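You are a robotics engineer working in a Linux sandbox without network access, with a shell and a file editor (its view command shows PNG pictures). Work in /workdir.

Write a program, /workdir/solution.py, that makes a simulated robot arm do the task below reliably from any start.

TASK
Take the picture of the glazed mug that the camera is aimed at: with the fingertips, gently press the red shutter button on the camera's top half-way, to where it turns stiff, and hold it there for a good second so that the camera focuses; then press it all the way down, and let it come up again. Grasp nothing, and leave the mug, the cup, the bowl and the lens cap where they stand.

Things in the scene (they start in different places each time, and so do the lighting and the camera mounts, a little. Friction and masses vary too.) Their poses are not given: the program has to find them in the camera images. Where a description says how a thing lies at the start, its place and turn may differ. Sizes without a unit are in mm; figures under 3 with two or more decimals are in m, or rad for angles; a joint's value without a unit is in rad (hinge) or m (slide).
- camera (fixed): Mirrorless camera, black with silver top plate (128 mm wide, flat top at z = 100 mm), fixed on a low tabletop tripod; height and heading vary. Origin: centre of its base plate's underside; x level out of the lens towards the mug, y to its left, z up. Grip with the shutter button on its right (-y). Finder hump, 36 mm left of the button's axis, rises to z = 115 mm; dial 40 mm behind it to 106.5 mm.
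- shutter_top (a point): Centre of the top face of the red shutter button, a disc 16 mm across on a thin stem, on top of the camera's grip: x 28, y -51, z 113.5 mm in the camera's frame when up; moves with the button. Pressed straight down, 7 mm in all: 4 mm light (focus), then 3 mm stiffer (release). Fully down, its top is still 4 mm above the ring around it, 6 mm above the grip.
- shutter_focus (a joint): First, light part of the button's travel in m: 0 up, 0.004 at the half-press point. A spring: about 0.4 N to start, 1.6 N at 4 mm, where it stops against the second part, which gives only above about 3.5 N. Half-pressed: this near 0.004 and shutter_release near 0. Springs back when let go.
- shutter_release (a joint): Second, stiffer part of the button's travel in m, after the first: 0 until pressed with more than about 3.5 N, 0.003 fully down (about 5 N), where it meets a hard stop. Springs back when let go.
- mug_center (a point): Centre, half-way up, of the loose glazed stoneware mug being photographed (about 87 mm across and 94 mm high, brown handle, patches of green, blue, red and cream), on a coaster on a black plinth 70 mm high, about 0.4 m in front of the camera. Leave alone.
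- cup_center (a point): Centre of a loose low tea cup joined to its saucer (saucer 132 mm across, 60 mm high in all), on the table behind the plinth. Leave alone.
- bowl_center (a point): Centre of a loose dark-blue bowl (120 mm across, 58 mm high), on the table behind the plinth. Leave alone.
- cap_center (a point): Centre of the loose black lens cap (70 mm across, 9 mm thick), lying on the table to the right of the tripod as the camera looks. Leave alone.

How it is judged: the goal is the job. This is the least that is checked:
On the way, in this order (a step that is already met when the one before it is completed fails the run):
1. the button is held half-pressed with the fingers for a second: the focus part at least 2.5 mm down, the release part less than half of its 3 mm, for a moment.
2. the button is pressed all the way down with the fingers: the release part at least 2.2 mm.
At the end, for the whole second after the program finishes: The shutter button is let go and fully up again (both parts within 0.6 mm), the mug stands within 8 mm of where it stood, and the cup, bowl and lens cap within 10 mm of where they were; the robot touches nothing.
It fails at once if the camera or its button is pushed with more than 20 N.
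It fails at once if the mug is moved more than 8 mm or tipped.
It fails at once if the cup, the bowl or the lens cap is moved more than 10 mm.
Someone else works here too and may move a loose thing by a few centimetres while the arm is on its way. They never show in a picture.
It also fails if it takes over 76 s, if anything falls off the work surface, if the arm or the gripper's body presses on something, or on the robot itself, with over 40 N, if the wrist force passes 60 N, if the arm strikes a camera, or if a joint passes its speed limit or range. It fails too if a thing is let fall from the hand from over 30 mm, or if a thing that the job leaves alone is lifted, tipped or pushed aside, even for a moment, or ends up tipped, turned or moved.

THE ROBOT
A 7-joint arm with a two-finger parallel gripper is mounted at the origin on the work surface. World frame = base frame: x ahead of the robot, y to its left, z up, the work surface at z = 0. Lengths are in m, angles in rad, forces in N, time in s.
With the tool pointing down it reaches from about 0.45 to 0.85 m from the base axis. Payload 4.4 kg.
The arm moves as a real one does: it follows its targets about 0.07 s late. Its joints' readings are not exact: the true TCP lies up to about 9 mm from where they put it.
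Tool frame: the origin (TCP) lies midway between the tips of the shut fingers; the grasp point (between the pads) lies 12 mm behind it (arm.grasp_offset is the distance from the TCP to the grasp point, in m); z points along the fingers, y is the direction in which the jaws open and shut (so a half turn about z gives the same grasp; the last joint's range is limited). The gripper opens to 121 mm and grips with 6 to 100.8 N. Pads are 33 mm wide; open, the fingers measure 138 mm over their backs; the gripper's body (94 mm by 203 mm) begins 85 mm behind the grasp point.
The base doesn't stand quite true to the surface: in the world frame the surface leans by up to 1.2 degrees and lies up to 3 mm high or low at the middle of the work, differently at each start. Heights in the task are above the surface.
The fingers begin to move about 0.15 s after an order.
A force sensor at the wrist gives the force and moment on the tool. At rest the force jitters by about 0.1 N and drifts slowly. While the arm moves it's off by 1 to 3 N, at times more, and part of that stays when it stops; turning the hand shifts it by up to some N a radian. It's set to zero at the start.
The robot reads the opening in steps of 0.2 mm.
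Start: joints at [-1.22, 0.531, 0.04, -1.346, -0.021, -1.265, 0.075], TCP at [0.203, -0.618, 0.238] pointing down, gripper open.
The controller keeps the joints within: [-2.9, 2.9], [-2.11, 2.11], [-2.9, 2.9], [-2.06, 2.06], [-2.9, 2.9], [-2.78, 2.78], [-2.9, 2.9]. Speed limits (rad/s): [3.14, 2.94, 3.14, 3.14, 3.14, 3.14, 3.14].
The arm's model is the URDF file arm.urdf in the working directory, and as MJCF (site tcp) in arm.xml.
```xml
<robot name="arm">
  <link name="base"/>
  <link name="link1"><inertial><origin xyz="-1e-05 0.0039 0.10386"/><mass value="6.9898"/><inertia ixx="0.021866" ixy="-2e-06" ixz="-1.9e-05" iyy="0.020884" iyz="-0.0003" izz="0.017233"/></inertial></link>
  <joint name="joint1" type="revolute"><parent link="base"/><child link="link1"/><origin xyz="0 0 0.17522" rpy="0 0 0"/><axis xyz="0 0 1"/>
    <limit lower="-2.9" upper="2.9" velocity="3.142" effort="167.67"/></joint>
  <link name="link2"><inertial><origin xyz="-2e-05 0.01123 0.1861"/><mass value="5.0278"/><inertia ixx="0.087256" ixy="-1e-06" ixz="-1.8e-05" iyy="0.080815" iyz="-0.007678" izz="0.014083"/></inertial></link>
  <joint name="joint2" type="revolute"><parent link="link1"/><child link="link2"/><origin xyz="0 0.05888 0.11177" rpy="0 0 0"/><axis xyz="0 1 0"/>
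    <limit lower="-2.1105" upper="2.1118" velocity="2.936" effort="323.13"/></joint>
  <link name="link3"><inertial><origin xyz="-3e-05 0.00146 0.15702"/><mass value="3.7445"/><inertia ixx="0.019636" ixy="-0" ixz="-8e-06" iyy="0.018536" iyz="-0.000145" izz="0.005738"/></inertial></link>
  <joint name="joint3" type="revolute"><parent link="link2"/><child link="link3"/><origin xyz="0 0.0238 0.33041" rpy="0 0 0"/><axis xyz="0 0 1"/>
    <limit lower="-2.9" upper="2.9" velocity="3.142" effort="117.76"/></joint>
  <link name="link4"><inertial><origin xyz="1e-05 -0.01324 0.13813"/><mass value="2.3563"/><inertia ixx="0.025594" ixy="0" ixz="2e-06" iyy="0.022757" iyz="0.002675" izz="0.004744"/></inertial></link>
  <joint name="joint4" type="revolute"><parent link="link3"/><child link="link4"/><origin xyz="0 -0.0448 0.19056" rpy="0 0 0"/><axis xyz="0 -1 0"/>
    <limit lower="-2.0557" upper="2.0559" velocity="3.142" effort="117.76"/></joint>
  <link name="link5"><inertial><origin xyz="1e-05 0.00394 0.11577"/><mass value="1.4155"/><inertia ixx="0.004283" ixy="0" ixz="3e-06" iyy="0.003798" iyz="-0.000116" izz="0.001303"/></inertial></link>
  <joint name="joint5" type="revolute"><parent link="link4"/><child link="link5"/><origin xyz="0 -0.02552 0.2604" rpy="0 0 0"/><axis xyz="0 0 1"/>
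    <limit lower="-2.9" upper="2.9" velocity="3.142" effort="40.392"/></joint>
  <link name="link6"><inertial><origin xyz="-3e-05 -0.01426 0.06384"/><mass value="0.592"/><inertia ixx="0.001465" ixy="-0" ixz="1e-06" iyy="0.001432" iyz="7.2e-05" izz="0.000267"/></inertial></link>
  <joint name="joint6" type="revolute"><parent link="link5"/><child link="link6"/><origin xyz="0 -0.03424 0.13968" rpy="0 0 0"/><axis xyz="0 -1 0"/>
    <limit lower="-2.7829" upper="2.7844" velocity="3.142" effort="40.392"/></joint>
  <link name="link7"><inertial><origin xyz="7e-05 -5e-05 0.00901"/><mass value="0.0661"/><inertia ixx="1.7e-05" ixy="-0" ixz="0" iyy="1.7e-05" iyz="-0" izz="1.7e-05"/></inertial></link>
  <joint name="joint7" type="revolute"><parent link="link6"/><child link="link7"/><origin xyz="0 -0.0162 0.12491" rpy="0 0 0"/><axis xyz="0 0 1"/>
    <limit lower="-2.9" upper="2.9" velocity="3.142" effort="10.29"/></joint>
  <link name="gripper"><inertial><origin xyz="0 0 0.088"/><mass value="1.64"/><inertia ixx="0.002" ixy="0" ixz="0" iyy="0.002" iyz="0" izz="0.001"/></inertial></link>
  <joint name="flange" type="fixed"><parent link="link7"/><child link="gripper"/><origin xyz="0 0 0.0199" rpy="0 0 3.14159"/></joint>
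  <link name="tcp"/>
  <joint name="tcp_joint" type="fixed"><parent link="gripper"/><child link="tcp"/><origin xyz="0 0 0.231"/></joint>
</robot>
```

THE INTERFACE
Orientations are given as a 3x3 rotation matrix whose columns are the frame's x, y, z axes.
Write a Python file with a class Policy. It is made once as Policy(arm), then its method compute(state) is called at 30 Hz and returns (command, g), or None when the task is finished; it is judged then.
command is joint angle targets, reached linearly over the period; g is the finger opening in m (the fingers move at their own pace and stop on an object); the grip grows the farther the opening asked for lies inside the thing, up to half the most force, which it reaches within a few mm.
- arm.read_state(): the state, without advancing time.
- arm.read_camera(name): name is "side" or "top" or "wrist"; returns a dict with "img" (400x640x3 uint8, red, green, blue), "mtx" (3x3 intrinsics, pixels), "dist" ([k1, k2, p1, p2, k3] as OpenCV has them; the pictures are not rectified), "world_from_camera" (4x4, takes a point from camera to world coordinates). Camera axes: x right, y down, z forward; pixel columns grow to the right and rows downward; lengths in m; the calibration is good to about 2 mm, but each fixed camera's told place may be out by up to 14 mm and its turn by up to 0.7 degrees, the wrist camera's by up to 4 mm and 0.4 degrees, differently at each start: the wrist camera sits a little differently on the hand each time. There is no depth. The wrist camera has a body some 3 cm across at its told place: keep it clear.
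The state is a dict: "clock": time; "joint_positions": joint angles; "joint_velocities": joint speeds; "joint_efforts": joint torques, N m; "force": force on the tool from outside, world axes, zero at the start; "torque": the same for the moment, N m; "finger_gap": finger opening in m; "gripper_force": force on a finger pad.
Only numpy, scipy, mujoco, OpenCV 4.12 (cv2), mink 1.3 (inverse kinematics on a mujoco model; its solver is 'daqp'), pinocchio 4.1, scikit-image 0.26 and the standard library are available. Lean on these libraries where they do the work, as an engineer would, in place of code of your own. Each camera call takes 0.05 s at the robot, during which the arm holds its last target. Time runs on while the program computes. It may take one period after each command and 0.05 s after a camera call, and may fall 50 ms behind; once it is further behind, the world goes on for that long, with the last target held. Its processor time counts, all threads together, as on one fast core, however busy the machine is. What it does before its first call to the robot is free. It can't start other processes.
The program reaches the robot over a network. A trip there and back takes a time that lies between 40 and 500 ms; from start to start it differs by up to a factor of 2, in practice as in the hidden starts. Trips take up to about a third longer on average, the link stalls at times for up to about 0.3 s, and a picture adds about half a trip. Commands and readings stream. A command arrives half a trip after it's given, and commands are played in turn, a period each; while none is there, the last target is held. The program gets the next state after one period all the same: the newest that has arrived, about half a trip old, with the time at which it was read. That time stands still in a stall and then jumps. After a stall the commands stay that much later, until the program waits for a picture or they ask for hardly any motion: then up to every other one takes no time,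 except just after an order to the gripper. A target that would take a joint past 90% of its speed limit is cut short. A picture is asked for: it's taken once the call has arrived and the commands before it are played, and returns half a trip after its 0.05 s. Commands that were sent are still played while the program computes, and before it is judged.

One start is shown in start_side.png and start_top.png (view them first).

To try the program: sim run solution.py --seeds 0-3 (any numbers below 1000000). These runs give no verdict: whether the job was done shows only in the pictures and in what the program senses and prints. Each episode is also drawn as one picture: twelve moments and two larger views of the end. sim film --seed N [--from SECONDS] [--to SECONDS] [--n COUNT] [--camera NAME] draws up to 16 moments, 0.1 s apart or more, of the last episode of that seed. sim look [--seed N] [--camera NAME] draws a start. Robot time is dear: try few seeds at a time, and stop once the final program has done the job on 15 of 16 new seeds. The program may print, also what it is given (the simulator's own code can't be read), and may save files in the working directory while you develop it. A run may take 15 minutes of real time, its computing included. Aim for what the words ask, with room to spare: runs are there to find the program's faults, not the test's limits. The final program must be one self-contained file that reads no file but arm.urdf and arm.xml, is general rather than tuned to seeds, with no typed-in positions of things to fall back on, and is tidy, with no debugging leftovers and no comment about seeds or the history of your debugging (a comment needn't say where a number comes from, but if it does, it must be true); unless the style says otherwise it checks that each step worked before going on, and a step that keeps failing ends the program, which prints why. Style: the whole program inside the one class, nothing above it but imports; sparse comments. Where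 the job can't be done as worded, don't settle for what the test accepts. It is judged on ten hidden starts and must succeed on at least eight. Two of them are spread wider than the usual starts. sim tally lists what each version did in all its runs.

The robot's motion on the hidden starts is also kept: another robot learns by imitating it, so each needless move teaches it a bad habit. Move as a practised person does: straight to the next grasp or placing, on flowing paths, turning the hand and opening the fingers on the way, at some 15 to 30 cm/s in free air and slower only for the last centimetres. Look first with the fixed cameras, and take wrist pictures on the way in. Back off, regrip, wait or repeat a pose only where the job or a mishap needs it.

View /workdir/start_side.png

View /workdir/start_top.png

```bash
cd /workdir; ls -la; cat arm.xml; sim --help; sim run --help; nproc
```

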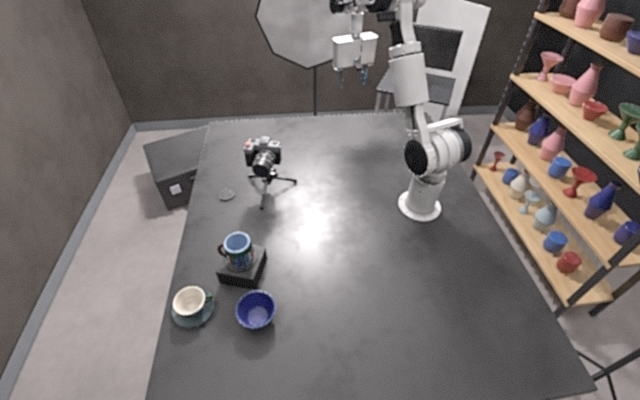

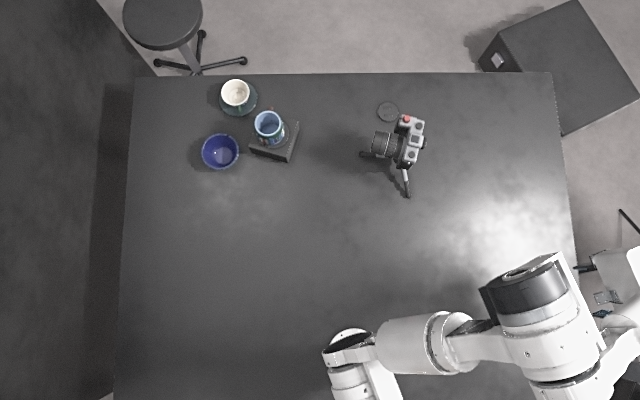

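```text
total 684
drwxr-xr-x  3 agent agent   4096 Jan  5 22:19 .
drwxr-xr-x 23 root  root    4096 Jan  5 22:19 ..
-rw-r--r--  1 agent agent   3484 Jan  1  1970 arm.urdf
-rw-r--r--  1 agent agent   2417 Jan  1  1970 arm.xml
drwxr-xr-x  2 agent agent   4096 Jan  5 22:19 pics
-rw-r--r--  1 agent agent 366784 Jan  1  1970 start_side.png
-rw-r--r--  1 agent agent 307226 Jan  1  1970 start_top.png
<mujoco model="arm">
  <compiler angle="radian" eulerseq="XYZ"/>
  <worldbody>
    <body name="link1" pos="0 0 0.17522" euler="0 0 0">
      <joint name="joint1" axis="0 0 1" range="-2.9 2.9" armature="4.79"/>
      <inertial pos="-1e-05 0.0039 0.10386" mass="6.9898" fullinertia="0.021866 0.020884 0.017233 -2e-06 -1.9e-05 -0.0003"/>
      <body name="link2" pos="0 0.05888 0.11177" euler="0 0 0">
        <joint name="joint2" axis="0 1 0" range="-2.1105 2.1118" armature="12.2"/>
        <inertial pos="-2e-05 0.01123 0.1861" mass="5.0278" fullinertia="0.087256 0.080815 0.014083 -1e-06 -1.8e-05 -0.007678"/>
        <body name="link3" pos="0 0.0238 0.33041" euler="0 0 0">
          <joint name="joint3" axis="0 0 1" range="-2.9 2.9" armature="2.65"/>
          <inertial pos="-3e-05 0.00146 0.15702" mass="3.7445" fullinertia="0.019636 0.018536 0.005738 -0 -8e-06 -0.000145"/>
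          <body name="link4" pos="0 -0.0448 0.19056" euler="0 0 0">
            <joint name="joint4" axis="0 -1 0" range="-2.0557 2.0559" armature="1.63"/>
            <inertial pos="1e-05 -0.01324 0.13813" mass="2.3563" fullinertia="0.025594 0.022757 0.004744 0 2e-06 0.002675"/>
            <body name="link5" pos="0 -0.02552 0.2604" euler="0 0 0">
              <joint name="joint5" axis="0 0 1" range="-2.9 2.9" armature="0.284"/>
              <inertial pos="1e-05 0.00394 0.11577" mass="1.4155" fullinertia="0.004283 0.003798 0.001303 0 3e-06 -0.000116"/>
              <body name="link6" pos="0 -0.03424 0.13968" euler="0 0 0">
                <joint name="joint6" axis="0 -1 0" range="-2.7829 2.7844" armature="0.27"/>
                <inertial pos="-3e-05 -0.01426 0.06384" mass="0.592" fullinertia="0.001465 0.001432 0.000267 -0 1e-06 7.2e-05"/>
                <body name="link7" pos="0 -0.0162 0.12491" euler="0 0 0">
                  <joint name="joint7" axis="0 0 1" range="-2.9 2.9" armature="0.0303"/>
                  <inertial pos="7e-05 -5e-05 0.00901" mass="0.0661" fullinertia="1.7e-05 1.7e-05 1.7e-05 -0 0 -0"/>
                  <body name="gripper" pos="0 0 0.0199" euler="0 0 3.14159">
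                    <inertial pos="0 0 0.088" mass="1.64" diaginertia="0.002 0.002 0.001"/>
                    <site name="tcp" pos="0 0 0.231"/>
                  </body>
                </body>
              </body>
            </body>
          </body>
        </body>
      </body>
    </body>
  </worldbody>
</mujoco>usage: sim [-h] {run,look,film,tally} ...

positional arguments:
  {run,look,film,tally}

options:
  -h, --help            show this help message and exit
usage: sim run [-h] [--seeds SEEDS] [--film] program

positional arguments:
  program

options:
  -h, --help     show this help message and exit
  --seeds SEEDS
  --film
4
```

```bash
cd /workdir; sim look --help; sim film --help; for s in 1 2 3 4 5 6; do sim look --seed $s; done; sim look --seed 1 --camera wrist; ls pics
```

```text
usage: sim look [-h] [--seed SEED] [--camera CAMERA]

options:
  -h, --help       show this help message and exit
  --seed SEED
  --camera CAMERA
usage: sim film [-h] [--seed SEED] [--from START] [--to STOP] [--n N]
                [--camera CAMERA]

options:
  -h, --help       show this help message and exit
  --seed SEED
  --from START
  --to STOP
  --n N
  --camera CAMERA
picture: /workdir/pics/look_1.png
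picture: /workdir/pics/look_2.png
picture: /workdir/pics/look_3.png
picture: /workdir/pics/look_4.png
picture: /workdir/pics/look_5.png
picture: /workdir/pics/look_6.png
picture: /workdir/pics/look_7.png
look_1.png
look_2.png
look_3.png
look_4.png
look_5.png
look_6.png
look_7.png
```

```bash
cd /workdir; python -c "
import cv2,numpy as np
im=[cv2.imread(f'pics/look_{i}.png') for i in range(1,8)]
print([i.shape for i in im])
cv2.imwrite('pics/m.png',np.vstack([np.hstack(im[i:i+2]) for i in (0,2,4)]))"
```

View /workdir/pics/m.png

View /workdir/pics/look_7.png

```text
[(400, 640, 3), (400, 640, 3), (400, 640, 3), (400, 640, 3), (400, 640, 3), (400, 640, 3), (400, 640, 3)]
```

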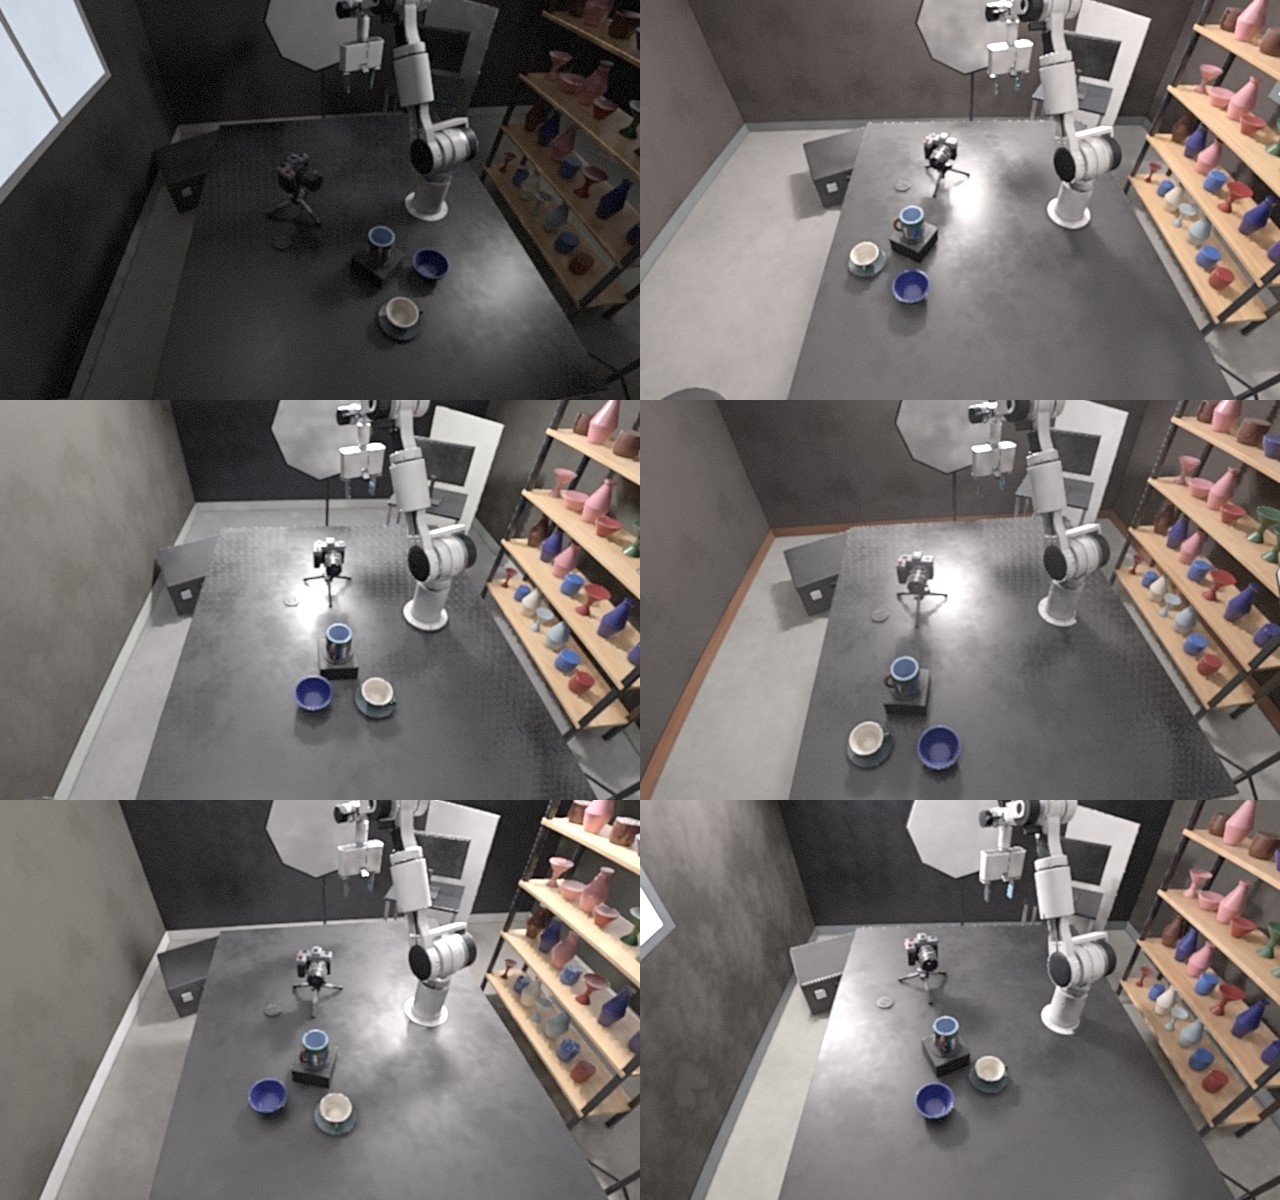

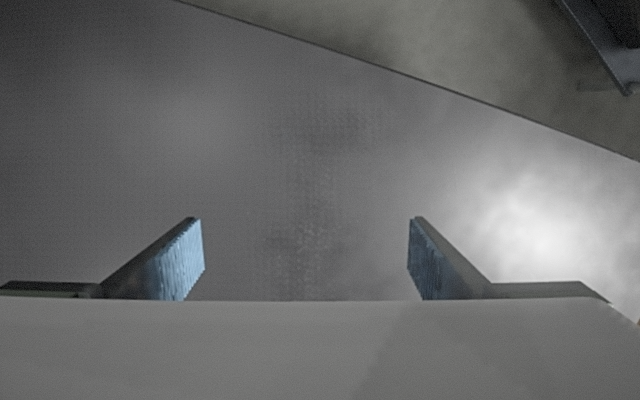

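```bash
cd /workdir; mkdir -p data; cat > probe.py <<'E'
import numpy as np, pickle, time
class Policy:
    def __init__(s, arm):
        s.arm=arm; s.g=s.run(); 
    def run(s):
        a=s.arm; d={}
        np.set_printoptions(precision=4,suppress=True)
        q=np.array(s.st['joint_positions']); print(s.st, a.grasp_offset, [x for x in dir(a) if x[0]!='_'])
        for n in ('top','side','wrist'):
            d[n]=a.read_camera(n); print(n,a.read_state()['clock'],{k:v for k,v in d[n].items() if k!='img'})
        L=[]
        for i in range(60):
            yield q,0.0
            L.append(s.st)
        print([(round(x['clock'],3),round(x['finger_gap'],4)) for x in L[::3]])
        print(np.std([x['force'] for x in L],0),np.mean([x['force'] for x in L],0),np.std([x['torque'] for x in L],0),np.std([x['joint_positions'] for x in L],0)*1e3,L[-1])
        d['shut']=a.read_camera('wrist'); d['L']=L
        pickle.dump(d,open('data/probe_%d.pkl'%int(time.time()*1000),'wb'))
    def compute(s,st):
        s.st=st
        return next(s.g,None)
E
sim run probe.py --seeds 0-2; ls data
```

```text
seed 0: ran (6.23 s)
  peaks (forces smoothed over 0.04 s; joint_speed as a share of its limit): {'wrist_N': 0.06, 'joint_speed': 0.0}
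  printed:
    {'clock': 0.0, 'joint_positions': array([-1.2197,  0.5319,  0.0404, -1.3465, -0.0213, -1.265 ,  0.0754]), 'joint_velocities': array([-0.0013, -0.0005, -0.001 ,  0.0002,  0.0007,  0.0023,  0.0005]), 'joint_efforts': array([ -0.2435, -46.2682,  -2.233 ,  16.7128,  -1.07  ,  -0.0325,
             0.02  ]), 'force': array([0., 0., 0.]), 'torque': array([-0.0029, -0.0019, -0.0044]), 'gripper_force': 0.0, 'finger_gap': 0.121} 0.0115 ['Unreachable', 'grasp_offset', 'read_camera', 'read_state']
    top 0.4917 {'mtx': array([[399.6677,   0.    , 326.6648],
           [  0.    , 399.6677, 201.6278],
           [  0.    ,   0.    ,   1.    ]]), 'dist': array([-0.0503,  0.    ,  0.    ,  0.    ,  0.    ]), 'world_from_camera': array([[-0.013 , -0.9824,  0.1865,  0.2394],
           [-0.9999,  0.0146,  0.0074,  0.0688],
           [-0.01  , -0.1864, -0.9824,  1.2988],
           [ 0.    ,  0.    ,  0.    ,  1.    ]])}
    side 1.2 {'mtx': array([[329.0507,   0.    , 319.9179],
           [  0.    , 329.0507, 198.4211],
           [  0.    ,   0.    ,   1.    ]]), 'dist': array([-0.0572,  0.    ,  0.    ,  0.    ,  0.    ]), 'world_from_camera': array([[-0.9985,  0.0185, -0.0514,  0.5067],
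           [ 0.0497,  0.6992, -0.7132,  0.895 ],
           [ 0.0227, -0.7147, -0.6991,  0.9639],
           [ 0.    ,  0.    ,  0.    ,  1.    ]])}
    wrist 1.975 {'mtx': array([[382.5153,   0.    , 322.6855],
           [  0.    , 382.5153, 194.1952],
           [  0.    ,   0.    ,   1.    ]]), 'dist': array([-0.0751,  0.    ,  0.    ,  0.    ,  0.    ]), 'world_from_camera': array([[-0.9502, -0.302 , -0.0774,  0.2215],
           [-0.3118,  0.921 ,  0.2336, -0.6962],
           [ 0.0008,  0.2461, -0.9692,  0.4484],
           [ 0.    ,  0.    ,  0.    ,  1.    ]])}
    [(2.008, 0.121), (2.092, 0.121), (2.2, 0.121), (2.3, 0.121), (2.358, 0.121), (2.442, 0.121), (2.542, 0.121), (2.675, 0.1045), (2.733, 0.0951), (2.833, 0.0789), (3.0, 0.0513), (3.033, 0.0457), (3.133, 0.0293), (3.233, 0.0128), (3.375, 0.0007), (3.5, 0.0005), (3.6, 0.0005), (3.7, 0.0005), (3.742, 0.0005), (3.833, 0.0005)]
    [0.077  0.091  0.0917] [ 0.0232  0.0163 -0.0753] [0.0057 0.0064 0.0056] [0.0035 0.0211 0.0037 0.0036 0.004  0.0045 0.0039] {'clock': 3.9417, 'joint_positions': array([-1.2197,  0.5319,  0.0404, -1.3465, -0.0213, -1.265 ,  0.0754]), 'joint_velocities': array([-0.0005, -0.0011, -0.0003, -0.0008,  0.0001,  0.0017, -0.0015]), 'joint_efforts': array([ -0.2765, -45.0559,  -2.0628,  15.6873,  -1.0039,  -0.0769,
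             0.0309]), 'force': array([ 0.0299,  0.0874, -0.2111]), 'torque': array([0.005 , 0.005 , 0.0006]), 'gripper_force': 0.0, 'finger_gap': 0.000484}
seed 1: ran (6.17 s)
  peaks (forces smoothed over 0.04 s; joint_speed as a share of its limit): {'wrist_N': 0.04, 'joint_speed': 0.0}
  printed:
    {'clock': 0.0, 'joint_positions': array([-1.2197,  0.5312,  0.0404, -1.3465, -0.0213, -1.265 ,  0.0754]), 'joint_velocities': array([-0.0011, -0.    ,  0.0013,  0.0015,  0.0008,  0.0008,  0.0007]), 'joint_efforts': array([  0.7075, -49.9577,  -1.8699,  16.688 ,  -0.9691,  -0.0437,
             0.0201]), 'force': array([0., 0., 0.]), 'torque': array([ 0.0044, -0.01  ,  0.003 ]), 'gripper_force': 0.0, 'finger_gap': 0.121} 0.0115 ['Unreachable', 'grasp_offset', 'read_camera', 'read_state']
    top 0.475 {'mtx': array([[399.6677,   0.    , 326.6648],
           [  0.    , 399.6677, 201.6278],
           [  0.    ,   0.    ,   1.    ]]), 'dist': array([-0.0503,  0.    ,  0.    ,  0.    ,  0.    ]), 'world_from_camera': array([[-0.042 , -0.9829,  0.1794,  0.2333],
           [-0.999 ,  0.0435,  0.0048,  0.0983],
           [-0.0125, -0.179 , -0.9838,  1.3144],
           [ 0.    ,  0.    ,  0.    ,  1.    ]])}
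    side 1.0583 {'mtx': array([[329.0507,   0.    , 319.9179],
           [  0.    , 329.0507, 198.4211],
           [  0.    ,   0.    ,   1.    ]]), 'dist': array([-0.0572,  0.    ,  0.    ,  0.    ,  0.    ]), 'world_from_camera': array([[-0.9962,  0.0575, -0.0655,  0.5221],
           [ 0.0871,  0.689 , -0.7195,  0.9202],
           [ 0.0038, -0.7225, -0.6914,  0.9654],
           [ 0.    ,  0.    ,  0.    ,  1.    ]])}
    wrist 1.9083 {'mtx': array([[382.5153,   0.    , 322.6855],
           [  0.    , 382.5153, 194.1952],
           [  0.    ,   0.    ,   1.    ]]), 'dist': array([-0.0751,  0.    ,  0.    ,  0.    ,  0.    ]), 'world_from_camera': array([[-0.9502, -0.3021, -0.0772,  0.2214],
           [-0.3118,  0.9212,  0.233 , -0.6961],
           [ 0.0007,  0.2454, -0.9694,  0.4489],
           [ 0.    ,  0.    ,  0.    ,  1.    ]])}
    [(1.942, 0.121), (2.067, 0.121), (2.167, 0.121), (2.192, 0.121), (2.292, 0.121), (2.467, 0.121), (2.567, 0.1154), (2.633, 0.1058), (2.733, 0.0898), (2.867, 0.0678), (2.95, 0.054), (3.067, 0.0348), (3.167, 0.0184), (3.225, 0.0087), (3.342, 0.0007), (3.442, 0.0005), (3.5, 0.0005), (3.6, 0.0005), (3.758, 0.0005), (3.858, 0.0005)]
    [0.1031 0.0866 0.1119] [-0.0218  0.0259  0.0192] [0.0063 0.0069 0.0063] [0.0046 0.0035 0.0032 0.0036 0.0039 0.0043 0.0034] {'clock': 3.9, 'joint_positions': array([-1.2197,  0.5312,  0.0404, -1.3465, -0.0213, -1.265 ,  0.0754]), 'joint_velocities': array([-0.0005,  0.0007, -0.0004, -0.0003, -0.0002, -0.0004,  0.0002]), 'joint_efforts': array([  0.6917, -49.5943,  -1.7884,  15.6396,  -0.8919,  -0.0418,
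             0.0095]), 'force': array([-0.135 ,  0.0825,  0.1123]), 'torque': array([ 0.0068, -0.0004, -0.0061]), 'gripper_force': 0.0, 'finger_gap': 0.000484}
seed 2: ran (5.97 s)
  peaks (forces smoothed over 0.04 s; joint_speed as a share of its limit): {'wrist_N': 0.06, 'joint_speed': 0.0}
  printed:
    {'clock': 0.0, 'joint_positions': array([-1.2197,  0.5319,  0.0404, -1.3458, -0.0213, -1.265 ,  0.0754]), 'joint_velocities': array([ 0.0009,  0.0005,  0.0008, -0.0014,  0.0008,  0.0008,  0.0001]), 'joint_efforts': array([ -0.4695, -46.2236,  -2.3392,  18.1805,  -1.0838,  -0.0235,
            -0.0037]), 'force': array([0., 0., 0.]), 'torque': array([ 0.0011,  0.0057, -0.0031]), 'gripper_force': 0.0, 'finger_gap': 0.121} 0.0115 ['Unreachable', 'grasp_offset', 'read_camera', 'read_state']
    top 0.4167 {'mtx': array([[399.6677,   0.    , 326.6648],
           [  0.    , 399.6677, 201.6278],
           [  0.    ,   0.    ,   1.    ]]), 'dist': array([-0.0503,  0.    ,  0.    ,  0.    ,  0.    ]), 'world_from_camera': array([[ 0.013 , -0.9801,  0.1978,  0.2253],
           [-0.9998, -0.0151, -0.0092,  0.0916],
           [ 0.0121, -0.1977, -0.9802,  1.324 ],
           [ 0.    ,  0.    ,  0.    ,  1.    ]])}
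    side 1.1167 {'mtx': array([[329.0507,   0.    , 319.9179],
           [  0.    , 329.0507, 198.4211],
           [  0.    ,   0.    ,   1.    ]]), 'dist': array([-0.0572,  0.    ,  0.    ,  0.    ,  0.    ]), 'world_from_camera': array([[-0.9993,  0.0304, -0.0236,  0.5011],
           [ 0.0382,  0.7087, -0.7045,  0.9142],
           [-0.0047, -0.7049, -0.7093,  1.0019],
           [ 0.    ,  0.    ,  0.    ,  1.    ]])}
    wrist 1.75 {'mtx': array([[382.5153,   0.    , 322.6855],
           [  0.    , 382.5153, 194.1952],
           [  0.    ,   0.    ,   1.    ]]), 'dist': array([-0.0751,  0.    ,  0.    ,  0.    ,  0.    ]), 'world_from_camera': array([[-0.9502, -0.3021, -0.0772,  0.2215],
           [-0.3118,  0.9211,  0.233 , -0.6964],
           [ 0.0007,  0.2454, -0.9694,  0.4487],
           [ 0.    ,  0.    ,  0.    ,  1.    ]])}
    [(1.783, 0.121), (1.842, 0.121), (1.908, 0.121), (2.1, 0.121), (2.192, 0.121), (2.292, 0.121), (2.392, 0.121), (2.5, 0.1096), (2.55, 0.1019), (2.642, 0.0871), (2.783, 0.0636), (2.875, 0.0486), (2.975, 0.0319), (3.083, 0.0143), (3.133, 0.006), (3.233, 0.0007), (3.392, 0.0005), (3.475, 0.0005), (3.592, 0.0005), (3.692, 0.0005)]
    [0.0718 0.0871 0.0973] [ 0.006  -0.0443  0.0276] [0.0059 0.0077 0.0054] [0.0038 0.0204 0.0045 0.0038 0.003  0.0037 0.0035] {'clock': 3.7583, 'joint_positions': array([-1.2197,  0.5319,  0.0404, -1.3458, -0.0213, -1.265 ,  0.0754]), 'joint_velocities': array([-0.0005,  0.0011, -0.0004,  0.0006, -0.0004,  0.0005, -0.0005]), 'joint_efforts': array([ -0.3035, -44.8345,  -2.2161,  17.8856,  -1.0281,  -0.0147,
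             0.0232]), 'force': array([-0.0776, -0.0127,  0.0193]), 'torque': array([-0.0096, -0.0161,  0.0013]), 'gripper_force': 0.0, 'finger_gap': 0.000484}
seed 0 drawn, picture: /workdir/pics/film_3_0.png
seed 1 drawn, picture: /workdir/pics/film_3_1.png
seed 2 drawn, picture: /workdir/pics/film_3_2.png
3 run
probe_1799187720718.pkl
probe_1799187720883.pkl
probe_1799187721229.pkl
```

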